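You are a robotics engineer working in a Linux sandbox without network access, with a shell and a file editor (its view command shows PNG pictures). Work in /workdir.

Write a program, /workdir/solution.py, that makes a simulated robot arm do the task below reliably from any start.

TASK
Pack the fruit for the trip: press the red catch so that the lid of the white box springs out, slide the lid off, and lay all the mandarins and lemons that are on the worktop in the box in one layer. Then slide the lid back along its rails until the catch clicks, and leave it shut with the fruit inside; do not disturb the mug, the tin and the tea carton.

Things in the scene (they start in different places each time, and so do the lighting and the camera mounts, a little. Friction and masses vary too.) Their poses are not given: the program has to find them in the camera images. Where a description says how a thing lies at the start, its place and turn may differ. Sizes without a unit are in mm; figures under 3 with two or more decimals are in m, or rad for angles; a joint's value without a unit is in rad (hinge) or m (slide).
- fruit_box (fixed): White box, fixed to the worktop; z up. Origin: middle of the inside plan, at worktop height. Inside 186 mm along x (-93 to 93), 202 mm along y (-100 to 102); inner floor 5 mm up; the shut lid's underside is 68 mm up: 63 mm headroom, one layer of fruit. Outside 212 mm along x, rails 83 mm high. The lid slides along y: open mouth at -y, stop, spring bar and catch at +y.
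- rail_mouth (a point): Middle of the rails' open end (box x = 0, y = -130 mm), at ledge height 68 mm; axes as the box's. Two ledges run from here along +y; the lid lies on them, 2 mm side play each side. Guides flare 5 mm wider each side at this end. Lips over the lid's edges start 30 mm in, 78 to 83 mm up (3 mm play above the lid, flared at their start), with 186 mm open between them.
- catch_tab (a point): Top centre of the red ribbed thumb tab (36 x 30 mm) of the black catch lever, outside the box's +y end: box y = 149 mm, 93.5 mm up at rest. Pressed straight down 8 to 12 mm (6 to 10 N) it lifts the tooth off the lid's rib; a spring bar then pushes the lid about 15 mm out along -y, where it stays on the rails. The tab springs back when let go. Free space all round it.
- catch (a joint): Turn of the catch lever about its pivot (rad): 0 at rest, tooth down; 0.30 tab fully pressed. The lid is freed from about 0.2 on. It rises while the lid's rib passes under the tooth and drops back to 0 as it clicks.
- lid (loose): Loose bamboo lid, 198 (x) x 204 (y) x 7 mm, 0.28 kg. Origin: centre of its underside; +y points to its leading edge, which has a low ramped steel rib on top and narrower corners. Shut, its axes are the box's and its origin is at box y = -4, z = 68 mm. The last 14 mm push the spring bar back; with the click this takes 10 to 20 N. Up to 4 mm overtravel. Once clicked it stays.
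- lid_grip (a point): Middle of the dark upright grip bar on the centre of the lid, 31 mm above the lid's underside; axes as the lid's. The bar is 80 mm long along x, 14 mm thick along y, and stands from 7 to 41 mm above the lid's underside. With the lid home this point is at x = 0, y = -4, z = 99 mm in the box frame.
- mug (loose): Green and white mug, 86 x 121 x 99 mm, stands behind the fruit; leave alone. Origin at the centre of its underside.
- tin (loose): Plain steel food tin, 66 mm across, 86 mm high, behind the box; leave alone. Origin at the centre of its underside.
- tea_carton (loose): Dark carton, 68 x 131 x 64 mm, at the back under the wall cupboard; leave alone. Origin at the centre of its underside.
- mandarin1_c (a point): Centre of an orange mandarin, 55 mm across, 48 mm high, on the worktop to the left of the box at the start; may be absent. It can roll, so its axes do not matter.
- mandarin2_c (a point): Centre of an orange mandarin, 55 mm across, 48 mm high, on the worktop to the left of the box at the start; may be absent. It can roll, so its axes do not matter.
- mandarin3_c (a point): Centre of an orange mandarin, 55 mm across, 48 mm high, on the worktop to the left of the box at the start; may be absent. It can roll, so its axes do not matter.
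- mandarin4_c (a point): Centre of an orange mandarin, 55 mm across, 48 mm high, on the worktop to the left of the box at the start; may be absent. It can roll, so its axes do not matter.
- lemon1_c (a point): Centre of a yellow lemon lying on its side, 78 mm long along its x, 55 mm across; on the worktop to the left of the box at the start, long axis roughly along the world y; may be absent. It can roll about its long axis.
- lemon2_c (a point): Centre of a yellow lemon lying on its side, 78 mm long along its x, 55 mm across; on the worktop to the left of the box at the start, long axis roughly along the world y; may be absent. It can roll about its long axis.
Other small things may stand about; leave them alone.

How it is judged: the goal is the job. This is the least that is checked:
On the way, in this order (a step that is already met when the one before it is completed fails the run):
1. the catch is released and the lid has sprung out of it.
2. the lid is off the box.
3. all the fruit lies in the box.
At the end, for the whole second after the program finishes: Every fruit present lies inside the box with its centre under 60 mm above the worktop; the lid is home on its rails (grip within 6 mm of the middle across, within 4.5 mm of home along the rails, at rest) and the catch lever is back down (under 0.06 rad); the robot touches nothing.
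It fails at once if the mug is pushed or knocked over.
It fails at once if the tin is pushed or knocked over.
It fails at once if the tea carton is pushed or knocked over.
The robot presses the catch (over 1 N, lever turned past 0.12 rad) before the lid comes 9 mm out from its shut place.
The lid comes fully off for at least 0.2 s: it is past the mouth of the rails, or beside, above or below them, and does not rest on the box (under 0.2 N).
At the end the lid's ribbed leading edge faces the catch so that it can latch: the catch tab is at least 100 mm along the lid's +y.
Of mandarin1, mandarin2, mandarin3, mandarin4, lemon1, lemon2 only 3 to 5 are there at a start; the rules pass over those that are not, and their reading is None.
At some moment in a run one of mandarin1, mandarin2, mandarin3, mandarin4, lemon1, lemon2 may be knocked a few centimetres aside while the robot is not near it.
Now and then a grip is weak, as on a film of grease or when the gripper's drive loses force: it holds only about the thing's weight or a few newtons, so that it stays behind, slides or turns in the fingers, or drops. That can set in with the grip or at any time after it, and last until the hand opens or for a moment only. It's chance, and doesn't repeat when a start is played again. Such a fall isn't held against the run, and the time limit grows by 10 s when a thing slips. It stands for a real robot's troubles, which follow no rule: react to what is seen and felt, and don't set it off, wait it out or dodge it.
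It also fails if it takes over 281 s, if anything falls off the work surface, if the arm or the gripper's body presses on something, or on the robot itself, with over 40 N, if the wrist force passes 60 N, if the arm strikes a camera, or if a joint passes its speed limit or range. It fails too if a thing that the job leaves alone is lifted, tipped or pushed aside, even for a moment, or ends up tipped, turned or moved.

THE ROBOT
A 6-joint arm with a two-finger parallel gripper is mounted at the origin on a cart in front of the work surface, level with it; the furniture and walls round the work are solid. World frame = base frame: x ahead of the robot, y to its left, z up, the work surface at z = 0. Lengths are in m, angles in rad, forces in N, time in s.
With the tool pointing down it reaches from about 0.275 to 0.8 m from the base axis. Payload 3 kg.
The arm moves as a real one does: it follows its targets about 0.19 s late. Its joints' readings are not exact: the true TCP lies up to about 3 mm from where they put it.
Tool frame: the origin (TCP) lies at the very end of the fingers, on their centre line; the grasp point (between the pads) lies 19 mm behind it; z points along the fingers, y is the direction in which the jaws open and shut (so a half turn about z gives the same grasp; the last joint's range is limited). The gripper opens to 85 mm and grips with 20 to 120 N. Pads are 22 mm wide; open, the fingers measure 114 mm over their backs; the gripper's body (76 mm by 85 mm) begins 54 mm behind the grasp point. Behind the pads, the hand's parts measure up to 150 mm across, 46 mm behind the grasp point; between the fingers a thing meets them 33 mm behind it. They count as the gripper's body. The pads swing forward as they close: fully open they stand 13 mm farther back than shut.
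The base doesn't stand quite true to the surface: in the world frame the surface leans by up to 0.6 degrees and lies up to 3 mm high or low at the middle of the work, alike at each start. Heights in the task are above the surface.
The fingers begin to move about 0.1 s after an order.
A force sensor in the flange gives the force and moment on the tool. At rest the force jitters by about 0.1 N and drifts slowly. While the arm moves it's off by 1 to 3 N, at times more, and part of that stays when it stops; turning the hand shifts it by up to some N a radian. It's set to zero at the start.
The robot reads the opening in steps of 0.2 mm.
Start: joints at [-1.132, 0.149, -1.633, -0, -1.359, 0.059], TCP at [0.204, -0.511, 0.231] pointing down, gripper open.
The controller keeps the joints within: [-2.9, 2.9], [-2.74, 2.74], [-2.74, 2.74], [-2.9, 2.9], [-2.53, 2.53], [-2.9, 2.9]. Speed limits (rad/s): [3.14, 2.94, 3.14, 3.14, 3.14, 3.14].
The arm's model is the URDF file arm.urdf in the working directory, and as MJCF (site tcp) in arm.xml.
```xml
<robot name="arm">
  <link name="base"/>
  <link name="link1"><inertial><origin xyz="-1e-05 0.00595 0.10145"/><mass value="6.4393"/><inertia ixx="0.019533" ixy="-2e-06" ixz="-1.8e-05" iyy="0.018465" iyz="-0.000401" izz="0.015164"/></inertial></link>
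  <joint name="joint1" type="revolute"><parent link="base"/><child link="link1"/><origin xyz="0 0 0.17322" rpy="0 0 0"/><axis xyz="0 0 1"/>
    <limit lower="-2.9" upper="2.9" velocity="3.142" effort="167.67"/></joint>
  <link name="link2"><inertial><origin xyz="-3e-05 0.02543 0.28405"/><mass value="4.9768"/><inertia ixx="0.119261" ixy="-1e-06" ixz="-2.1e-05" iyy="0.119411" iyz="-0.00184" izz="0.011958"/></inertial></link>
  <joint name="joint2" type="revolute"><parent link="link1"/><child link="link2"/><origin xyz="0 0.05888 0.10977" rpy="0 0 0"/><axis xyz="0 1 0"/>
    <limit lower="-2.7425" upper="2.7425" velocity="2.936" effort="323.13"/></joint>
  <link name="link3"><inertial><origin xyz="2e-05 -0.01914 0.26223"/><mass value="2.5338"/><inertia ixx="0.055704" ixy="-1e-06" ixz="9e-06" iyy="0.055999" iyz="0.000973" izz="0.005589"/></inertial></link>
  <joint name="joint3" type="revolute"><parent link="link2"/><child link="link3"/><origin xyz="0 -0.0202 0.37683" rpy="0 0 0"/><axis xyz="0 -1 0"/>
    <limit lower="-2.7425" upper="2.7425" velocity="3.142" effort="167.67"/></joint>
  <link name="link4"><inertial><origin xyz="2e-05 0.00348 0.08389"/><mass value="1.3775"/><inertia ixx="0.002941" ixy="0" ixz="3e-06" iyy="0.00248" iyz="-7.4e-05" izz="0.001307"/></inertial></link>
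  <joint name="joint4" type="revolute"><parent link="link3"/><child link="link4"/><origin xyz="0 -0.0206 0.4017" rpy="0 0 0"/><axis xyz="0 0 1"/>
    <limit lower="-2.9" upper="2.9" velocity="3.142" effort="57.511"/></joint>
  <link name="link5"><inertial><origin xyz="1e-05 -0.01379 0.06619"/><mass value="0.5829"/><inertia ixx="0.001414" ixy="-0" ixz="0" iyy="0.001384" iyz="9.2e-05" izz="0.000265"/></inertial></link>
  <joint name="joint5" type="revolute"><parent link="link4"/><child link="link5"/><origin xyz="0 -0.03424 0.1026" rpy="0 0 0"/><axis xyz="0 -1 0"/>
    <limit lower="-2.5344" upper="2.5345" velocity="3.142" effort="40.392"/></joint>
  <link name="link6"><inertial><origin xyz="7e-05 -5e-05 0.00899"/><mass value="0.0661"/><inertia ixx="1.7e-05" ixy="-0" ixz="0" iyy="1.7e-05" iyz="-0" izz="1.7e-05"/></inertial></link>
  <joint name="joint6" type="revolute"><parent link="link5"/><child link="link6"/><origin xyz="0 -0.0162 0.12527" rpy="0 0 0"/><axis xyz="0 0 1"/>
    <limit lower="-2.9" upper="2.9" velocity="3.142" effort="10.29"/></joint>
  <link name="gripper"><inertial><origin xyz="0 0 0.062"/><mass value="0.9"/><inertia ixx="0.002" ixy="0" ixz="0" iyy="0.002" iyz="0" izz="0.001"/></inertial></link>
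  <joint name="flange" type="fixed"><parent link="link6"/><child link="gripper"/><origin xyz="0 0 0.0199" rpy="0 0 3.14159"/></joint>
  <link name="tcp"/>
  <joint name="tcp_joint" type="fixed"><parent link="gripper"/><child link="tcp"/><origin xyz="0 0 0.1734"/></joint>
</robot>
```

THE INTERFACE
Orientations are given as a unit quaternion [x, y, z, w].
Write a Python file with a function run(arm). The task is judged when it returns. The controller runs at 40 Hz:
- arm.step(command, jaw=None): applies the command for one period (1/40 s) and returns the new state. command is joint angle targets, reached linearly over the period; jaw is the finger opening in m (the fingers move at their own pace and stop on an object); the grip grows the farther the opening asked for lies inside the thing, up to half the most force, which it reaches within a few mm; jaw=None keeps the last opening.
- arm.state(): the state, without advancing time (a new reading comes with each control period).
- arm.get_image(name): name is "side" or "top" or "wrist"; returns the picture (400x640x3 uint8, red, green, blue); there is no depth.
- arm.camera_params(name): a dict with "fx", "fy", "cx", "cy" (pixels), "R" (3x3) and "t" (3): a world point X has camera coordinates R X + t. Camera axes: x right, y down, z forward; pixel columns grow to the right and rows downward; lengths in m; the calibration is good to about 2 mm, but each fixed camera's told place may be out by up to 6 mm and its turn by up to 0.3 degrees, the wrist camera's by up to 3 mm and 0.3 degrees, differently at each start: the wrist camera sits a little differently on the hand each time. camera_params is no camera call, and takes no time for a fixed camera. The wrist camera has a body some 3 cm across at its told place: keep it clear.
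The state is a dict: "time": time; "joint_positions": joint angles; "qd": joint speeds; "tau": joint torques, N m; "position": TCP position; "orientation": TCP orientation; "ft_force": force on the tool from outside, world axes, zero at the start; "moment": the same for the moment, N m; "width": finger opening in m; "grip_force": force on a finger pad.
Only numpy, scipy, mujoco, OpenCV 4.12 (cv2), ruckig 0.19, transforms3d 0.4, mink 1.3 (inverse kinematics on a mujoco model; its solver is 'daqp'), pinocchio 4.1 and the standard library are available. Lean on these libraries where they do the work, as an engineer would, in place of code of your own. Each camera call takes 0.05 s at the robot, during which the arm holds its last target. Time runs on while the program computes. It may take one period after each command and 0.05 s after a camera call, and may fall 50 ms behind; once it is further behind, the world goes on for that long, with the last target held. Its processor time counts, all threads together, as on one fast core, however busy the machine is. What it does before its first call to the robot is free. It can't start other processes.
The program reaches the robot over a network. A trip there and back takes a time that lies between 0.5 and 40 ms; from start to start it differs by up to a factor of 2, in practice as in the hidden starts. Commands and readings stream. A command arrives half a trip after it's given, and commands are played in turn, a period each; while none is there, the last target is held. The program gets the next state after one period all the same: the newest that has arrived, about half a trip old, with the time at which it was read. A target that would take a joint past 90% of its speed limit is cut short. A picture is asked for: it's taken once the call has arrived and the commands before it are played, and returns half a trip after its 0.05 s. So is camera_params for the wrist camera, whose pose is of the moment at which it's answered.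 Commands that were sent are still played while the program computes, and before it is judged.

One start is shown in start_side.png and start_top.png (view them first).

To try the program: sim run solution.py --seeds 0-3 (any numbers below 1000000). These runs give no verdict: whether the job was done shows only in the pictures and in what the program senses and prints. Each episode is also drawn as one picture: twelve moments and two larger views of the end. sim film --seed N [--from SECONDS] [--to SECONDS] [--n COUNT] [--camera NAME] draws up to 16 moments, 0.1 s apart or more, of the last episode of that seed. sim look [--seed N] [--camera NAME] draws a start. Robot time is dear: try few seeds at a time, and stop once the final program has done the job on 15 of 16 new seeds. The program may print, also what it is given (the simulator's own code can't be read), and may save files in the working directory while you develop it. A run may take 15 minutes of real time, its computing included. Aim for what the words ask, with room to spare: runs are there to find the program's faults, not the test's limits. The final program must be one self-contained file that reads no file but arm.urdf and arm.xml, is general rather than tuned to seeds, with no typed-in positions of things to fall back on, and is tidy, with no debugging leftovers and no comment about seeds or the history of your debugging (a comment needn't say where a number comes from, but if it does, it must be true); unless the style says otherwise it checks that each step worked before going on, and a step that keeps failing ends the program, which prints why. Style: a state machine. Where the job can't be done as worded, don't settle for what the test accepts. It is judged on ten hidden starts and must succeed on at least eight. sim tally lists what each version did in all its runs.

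```bash
cd /workdir; ls -la; cat arm.xml; sim --help; nproc
```

View /workdir/start_side.png

View /workdir/start_top.png

```text
total 728
drwxr-xr-x  3 agent agent   4096 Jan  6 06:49 .
drwxr-xr-x 23 root  root    4096 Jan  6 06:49 ..
-rw-r--r--  1 agent agent   3056 Jan  1  1970 arm.urdf
-rw-r--r--  1 agent agent   2088 Jan  1  1970 arm.xml
drwxr-xr-x  2 agent agent   4096 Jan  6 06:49 pics
-rw-r--r--  1 agent agent 424660 Jan  1  1970 start_side.png
-rw-r--r--  1 agent agent 298091 Jan  1  1970 start_top.png
<mujoco model="arm">
  <compiler angle="radian" eulerseq="XYZ"/>
  <worldbody>
    <body name="link1" pos="0 0 0.17322" euler="0 0 0">
      <joint name="joint1" axis="0 0 1" range="-2.9 2.9" armature="4.55"/>
      <inertial pos="-1e-05 0.00595 0.10145" mass="6.4393" fullinertia="0.019533 0.018465 0.015164 -2e-06 -1.8e-05 -0.000401"/>
      <body name="link2" pos="0 0.05888 0.10977" euler="0 0 0">
        <joint name="joint2" axis="0 1 0" range="-2.7425 2.7425" armature="12"/>
        <inertial pos="-3e-05 0.02543 0.28405" mass="4.9768" fullinertia="0.119261 0.119411 0.011958 -1e-06 -2.1e-05 -0.00184"/>
        <body name="link3" pos="0 -0.0202 0.37683" euler="0 0 0">
          <joint name="joint3" axis="0 -1 0" range="-2.7425 2.7425" armature="4.21"/>
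          <inertial pos="2e-05 -0.01914 0.26223" mass="2.5338" fullinertia="0.055704 0.055999 0.005589 -1e-06 9e-06 0.000973"/>
          <body name="link4" pos="0 -0.0206 0.4017" euler="0 0 0">
            <joint name="joint4" axis="0 0 1" range="-2.9 2.9" armature="0.82"/>
            <inertial pos="2e-05 0.00348 0.08389" mass="1.3775" fullinertia="0.002941 0.00248 0.001307 0 3e-06 -7.4e-05"/>
            <body name="link5" pos="0 -0.03424 0.1026" euler="0 0 0">
              <joint name="joint5" axis="0 -1 0" range="-2.5344 2.5345" armature="0.581"/>
              <inertial pos="1e-05 -0.01379 0.06619" mass="0.5829" fullinertia="0.001414 0.001384 0.000265 -0 0 9.2e-05"/>
              <body name="link6" pos="0 -0.0162 0.12527" euler="0 0 0">
                <joint name="joint6" axis="0 0 1" range="-2.9 2.9" armature="0.038"/>
                <inertial pos="7e-05 -5e-05 0.00899" mass="0.0661" fullinertia="1.7e-05 1.7e-05 1.7e-05 -0 0 -0"/>
                <body name="gripper" pos="0 0 0.0199" euler="0 0 3.14159">
                  <inertial pos="0 0 0.062" mass="0.9" diaginertia="0.002 0.002 0.001"/>
                  <site name="tcp" pos="0 0 0.1734"/>
                </body>
              </body>
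            </body>
          </body>
        </body>
      </body>
    </body>
  </worldbody>
</mujoco>usage: sim [-h] {run,look,film,tally} ...

positional arguments:
  {run,look,film,tally}

options:
  -h, --help            show this help message and exit
4
```

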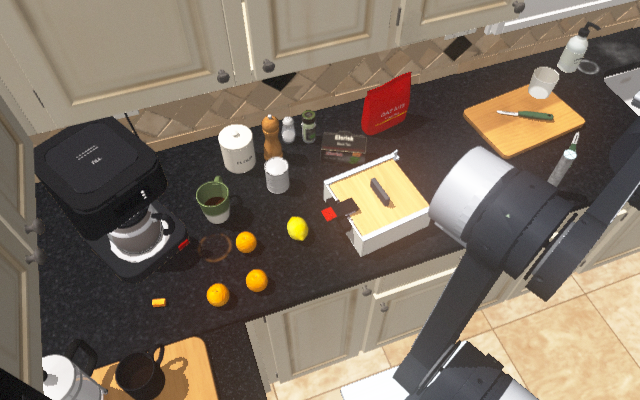

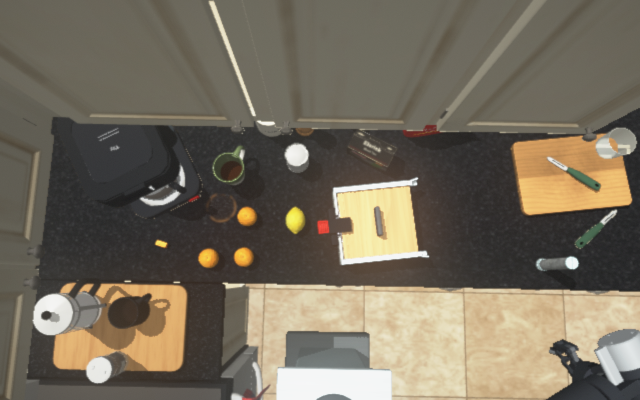

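```bash
cd /workdir; sim run --help; sim look --help; sim film --help; for s in 1 2 3 4 5 6; do sim look --seed $s --camera top; done; ls pics
```

```text
usage: sim run [-h] [--seeds SEEDS] [--film] program

positional arguments:
  program

options:
  -h, --help     show this help message and exit
  --seeds SEEDS
  --film
usage: sim look [-h] [--seed SEED] [--camera CAMERA]

options:
  -h, --help       show this help message and exit
  --seed SEED
  --camera CAMERA
usage: sim film [-h] [--seed SEED] [--from START] [--to STOP] [--n N]
                [--camera CAMERA]

options:
  -h, --help       show this help message and exit
  --seed SEED
  --from START
  --to STOP
  --n N
  --camera CAMERA
picture: /workdir/pics/look_1.png
picture: /workdir/pics/look_2.png
picture: /workdir/pics/look_3.png
picture: /workdir/pics/look_4.png
picture: /workdir/pics/look_5.png
picture: /workdir/pics/look_6.png
look_1.png
look_2.png
look_3.png
look_4.png
look_5.png
look_6.png
```

```bash
cd /workdir; python3 -c "
import cv2,numpy as np
I=[cv2.imread(f'pics/look_{i}.png') for i in range(1,7)]
print(I[0].shape)
cv2.imwrite('pics/m.png',np.vstack([np.hstack(I[i:i+2]) for i in (0,2,4)]))"
```

View /workdir/pics/m.png

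```text
(400, 640, 3)
```

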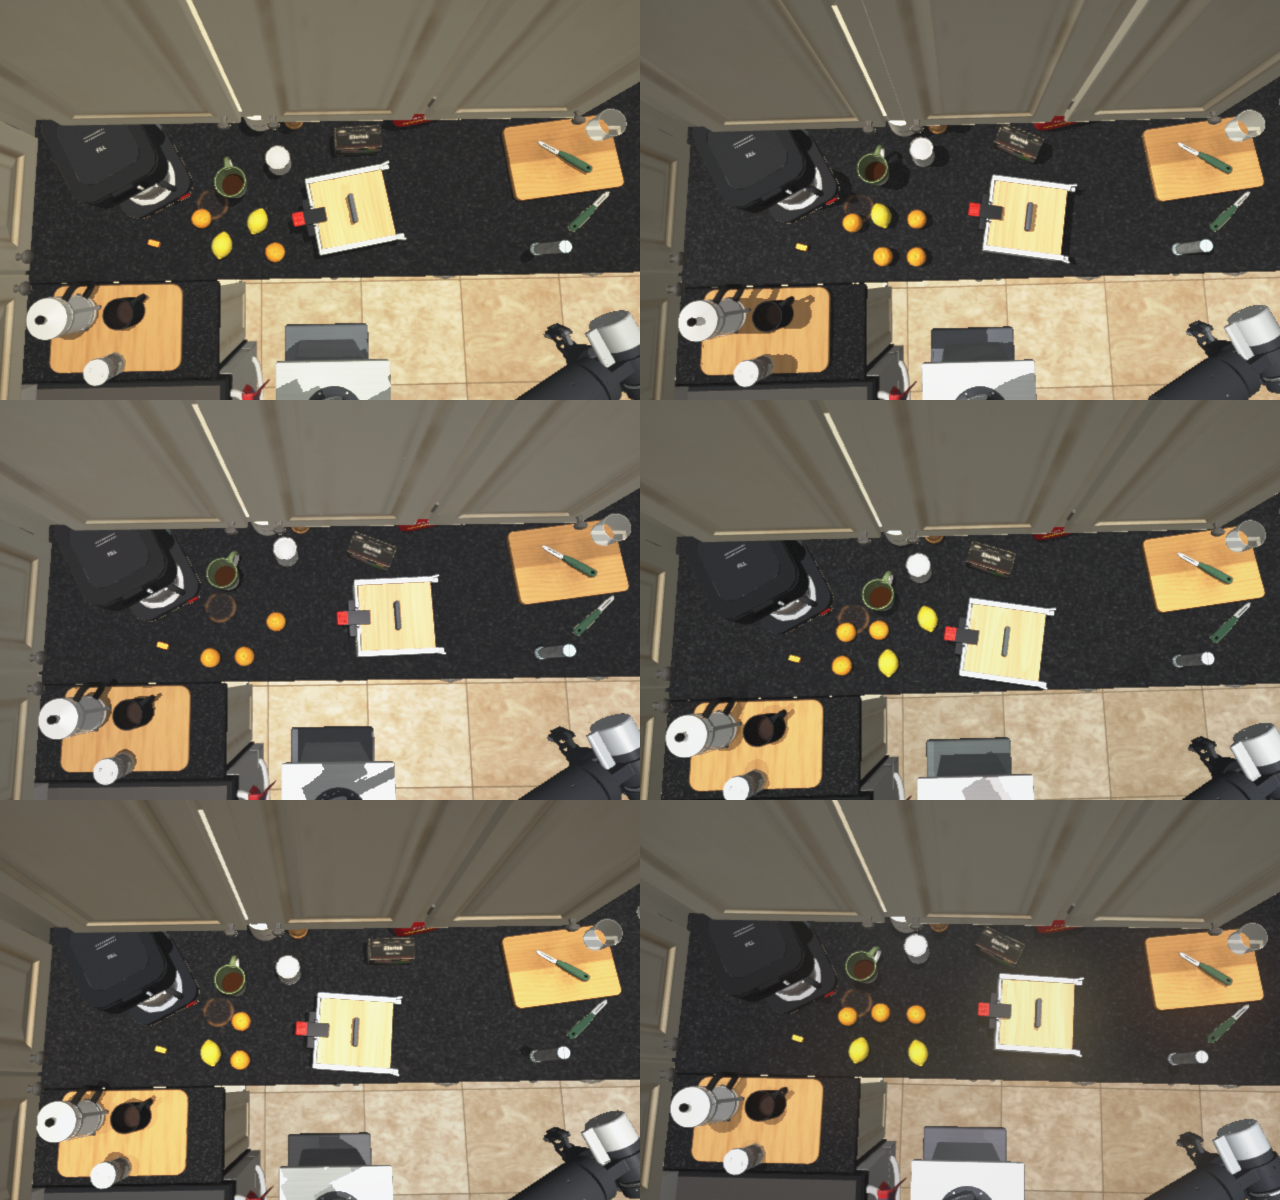

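```bash
cd /workdir; mkdir -p d; cat > p0.py <<'E'
import numpy as np, cv2, pickle
def run(arm):
    np.set_printoptions(precision=4,suppress=True)
    s=arm.state(); print(s)
    D={'s':s}
    for n in ('top','side','wrist'):
        im=arm.get_image(n); c=arm.camera_params(n); D[n]=(im,c)
        R=np.array(c['R']);print(n,c,-R.T@np.array(c['t']))
        cv2.imwrite(f'd/{n}.png',im[...,::-1])
    pickle.dump(D,open('d/p0.pkl','wb'))
E
sim run p0.py --seeds 1; ls d pics
```

```text
seed 1: ran (1.48 s)
  peaks (forces smoothed over 0.04 s; joint_speed as a share of its limit): {'wrist_N': 0.02, 'joint_speed': 0.0}
  printed:
    {'time': 0.0, 'joint_positions': array([-1.1321,  0.1496, -1.6335,  0.0001, -1.3595,  0.0589]), 'qd': array([-0.0008,  0.0003, -0.0019, -0.0002,  0.0021,  0.0016]), 'tau': array([ -0.0103, -34.2603,  25.4784,  -0.7428,   0.0756,   0.0496]), 'position': array([ 0.2038, -0.5106,  0.2308]), 'orientation': array([ 0.8279, -0.5609, -0.0004, -0.0003]), 'ft_force': array([0., 0., 0.]), 'moment': array([0.0047, 0.0031, 0.0018]), 'grip_force': 0.0, 'width': 0.08532300000000001}
    top {'fx': 475.7879300631786, 'fy': 475.7879300631786, 'cx': 317.27642573046944, 'cy': 199.36698392127605, 'R': array([[-0.0191, -0.9998, -0.0042],
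           [-0.99  ,  0.0195, -0.1397],
           [ 0.1397,  0.0014, -0.9902]]), 't': array([0.0523, 0.5967, 1.3104])} [0.4087 0.0387 1.3811]
    side {'fx': 500.9237561162273, 'fy': 500.9237561162273, 'cx': 315.62444797956795, 'cy': 197.2725995090029, 'R': array([[-0.4108, -0.9117, -0.0102],
           [-0.7407,  0.3403, -0.5792],
           [ 0.5316, -0.2304, -0.8151]]), 't': array([0.2655, 0.4842, 1.0893])} [-0.1113  0.3282  1.1711]
    wrist {'fx': 313.00984273674453, 'fy': 313.00984273674453, 'cx': 316.6267944196826, 'cy': 198.6478728901514, 'R': array([[-0.9285, -0.3715,  0.0011],
           [-0.3514,  0.8792,  0.3217],
           [-0.1205,  0.2983, -0.9468]]), 't': array([-0.0109,  0.4797,  0.5567])} [ 0.2255 -0.5919  0.3727]
1 run
d:
p0.pkl
side.png
top.png
wrist.png

pics:
look_1.png
look_2.png
look_3.png
look_4.png
look_5.png
look_6.png
m.png
```

View /workdir/d/wrist.png

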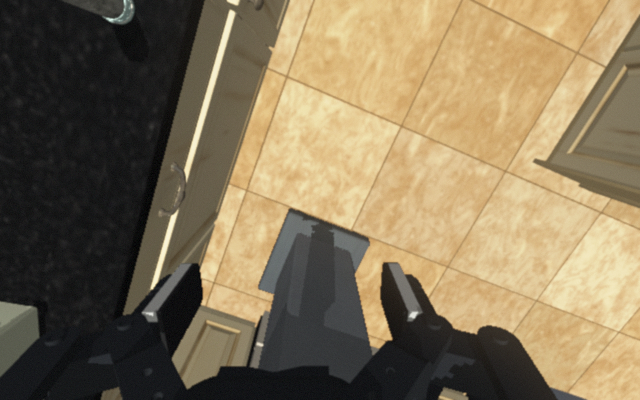

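```bash
cd /workdir; cat > u.py <<'E'
import numpy as np, cv2, pickle
np.set_printoptions(precision=4,suppress=True)
def proj(c,P):
    X=P@c['R'].T+c['t']; return np.stack([c['fx']*X[...,0]/X[...,2]+c['cx'],c['fy']*X[...,1]/X[...,2]+c['cy']],-1)
def ray(c,u,v):
    return -c['R'].T@c['t'], c['R'].T@np.array([(u-c['cx'])/c['fx'],(v-c['cy'])/c['fy'],1])
def bp(c,u,v,z):
    o,d=ray(c,u,v); return o+d*(z-o[2])/d[2]
def tri(rs):
    A=0;b=0
    for o,d in rs:
        d=d/np.linalg.norm(d);M=np.eye(3)-np.outer(d,d);A=A+M;b=b+M@o
    return np.linalg.solve(A,b)
def ortho(im,c,z,x0,x1,y0,y1,res):
    X,Y=np.meshgrid(np.arange(x1,x0,-res),np.arange(y1,y0,-res),indexing='ij')
    p=proj(c,np.stack([X,Y,0*X+z],-1)).astype('f4')
    return cv2.remap(im,p[...,0],p[...,1],cv2.INTER_CUBIC)
E
python3 -c "
from u import *
D=pickle.load(open('d/p0.pkl','rb'))
o=ortho(*D['top'],0,0.1,0.9,-0.8,0.8,0.001)[...,::-1].copy()
for i in range(0,1600,100): cv2.line(o,(i,0),(i,800),(255,100,0),1); cv2.putText(o,'%.1f'%(0.8-i/1000),(i,790),0,.5,(0,0,255),1)
for i in range(0,800,100): cv2.line(o,(0,i),(1600,i),(255,100,0),1); cv2.putText(o,'%.1f'%(0.9-i/1000),(0,i),0,.5,(0,0,255),1)
cv2.imwrite('d/o.png',o)
cv2.imwrite('d/o2.png',cv2.resize(np.vstack([D['top'][0],D['side'][0]])[...,::-1],None,fx=2,fy=2,interpolation=cv2.INTER_CUBIC))
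"
```

View /workdir/d/o.png

View /workdir/d/o2.png

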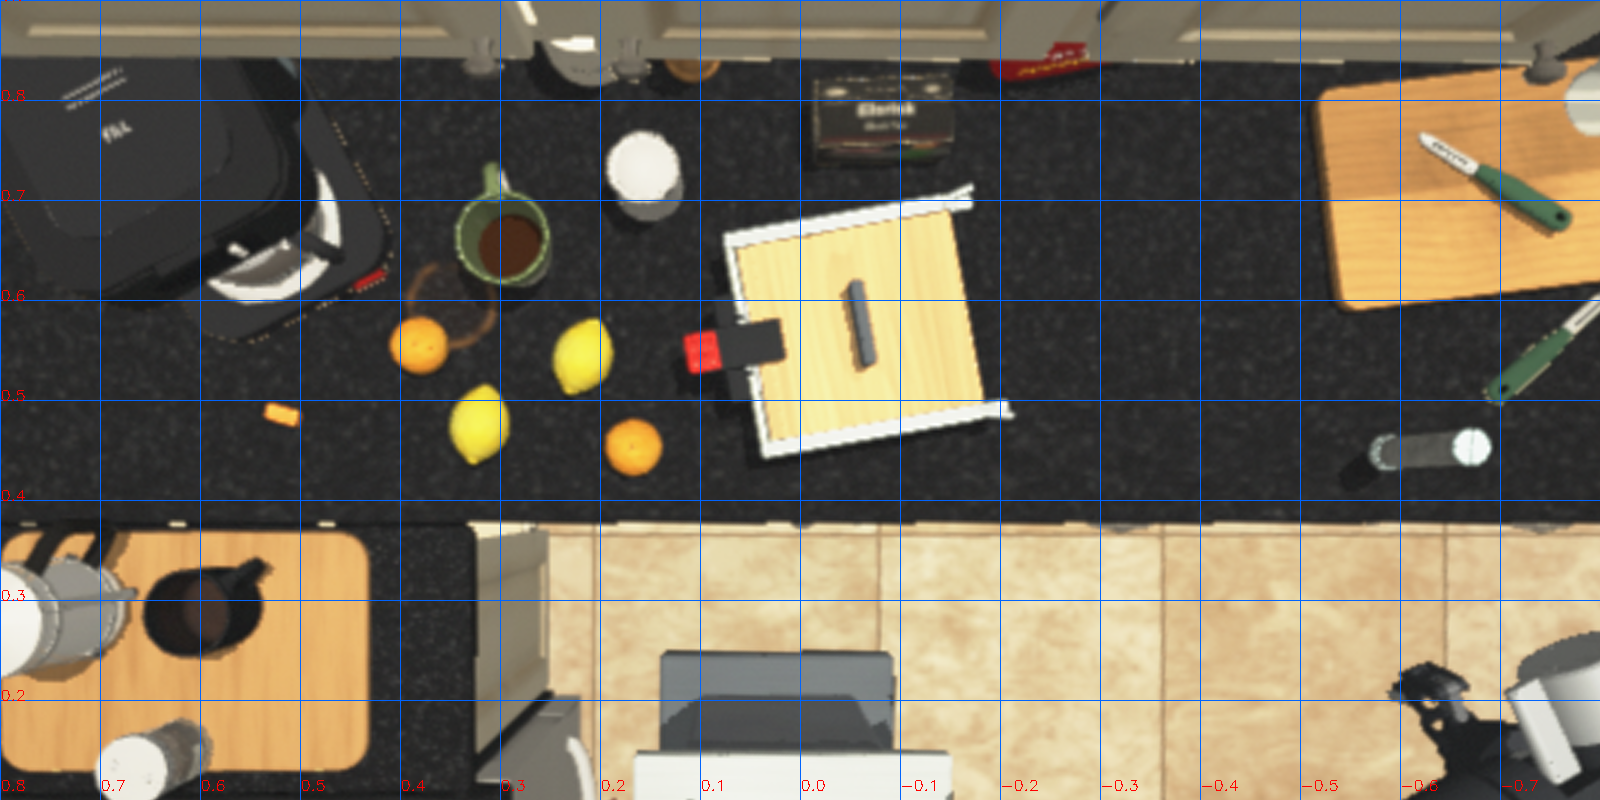

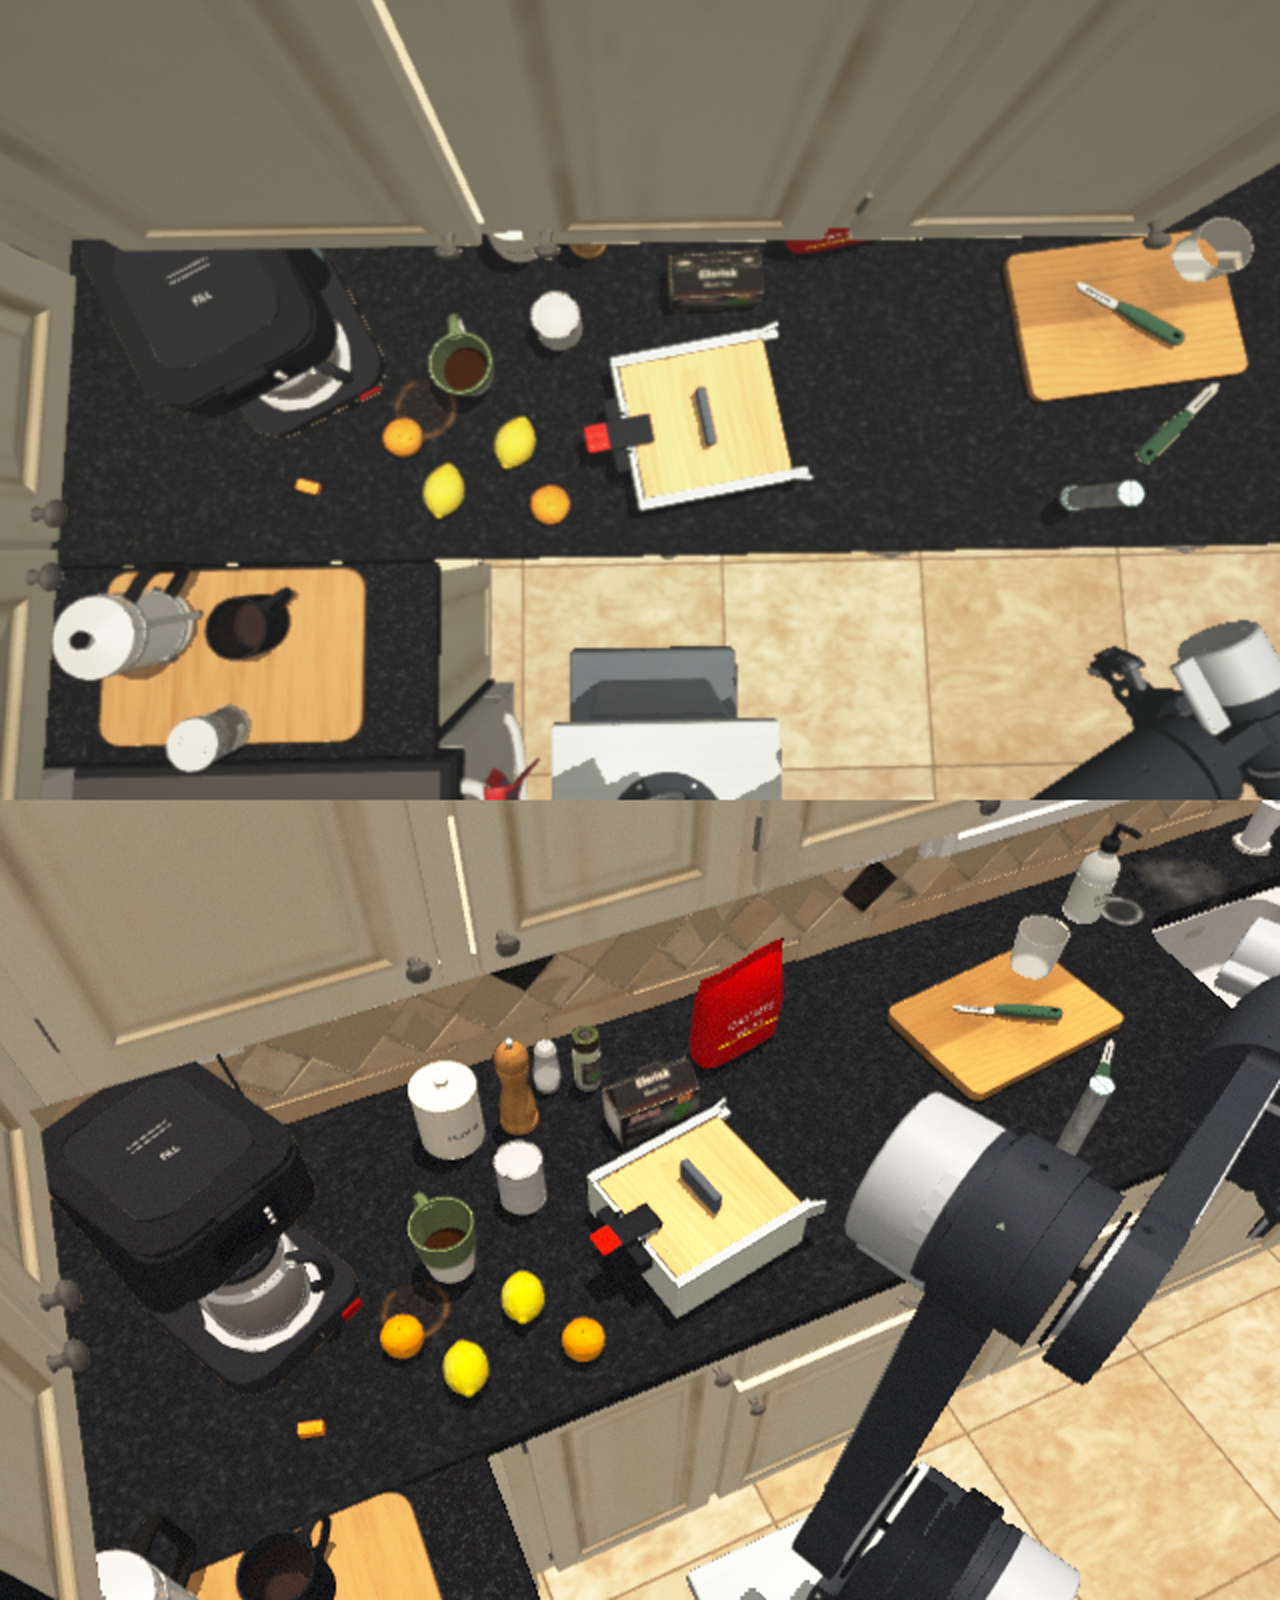

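```bash
cd /workdir; python3 -c "
from u import *
D=pickle.load(open('d/p0.pkl','rb'))
T=D['top'][1];S=D['side'][1]
def f(n,a,b): print(n,tri([ray(T,a[0]/2,a[1]/2),ray(S,b[0]/2,b[1]/2-400)]))
f('knob',(447,248),(418,971));f('knob2',(546,247),(507,944));f('door bottom',(487,232),(478,978));f('frother top',(1131,493),(1102,1084));f('tab',(597,437),(605,1240));f('lknob',(45,514),(58,1295));f('coffee',(330,330),(312,1180))
from scipy.spatial.transform import Rotation as Ro
s=D['s'];R=Ro.from_quat(s['orientation']).as_matrix();W=D['wrist'][1]
print(R.T@(-W['R'].T@W['t']-s['position']),R.T@W['R'].T)
"; for s in 7 8 9 10 11 12 13 14 15 16 17 18; do sim look --seed $s --camera top >/dev/null; done; python3 -c "
import cv2,numpy as np
I=[cv2.imread(f'pics/look_{i}.png')[100:300,100:600] for i in range(7,19)]
cv2.imwrite('pics/m.png',np.vstack([np.hstack(I[i:i+3]) for i in (0,3,6,9)]))"
```

View /workdir/pics/m.png

```text
knob [0.6874 0.2176 0.4774]
knob2 [0.6866 0.1211 0.4778]
door bottom [0.7062 0.1696 0.4394]
frother top [ 0.4446 -0.5866  0.1736]
tab [0.5361 0.089  0.104 ]
lknob [0.4358 0.5879 0.489 ]
coffee [0.6536 0.3969 0.2641]
[ 0.0834  0.01   -0.1421] [[ 0.0008 -0.9472 -0.3207]
 [ 1.      0.0004  0.0013]
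 [-0.0011 -0.3207  0.9472]]
```

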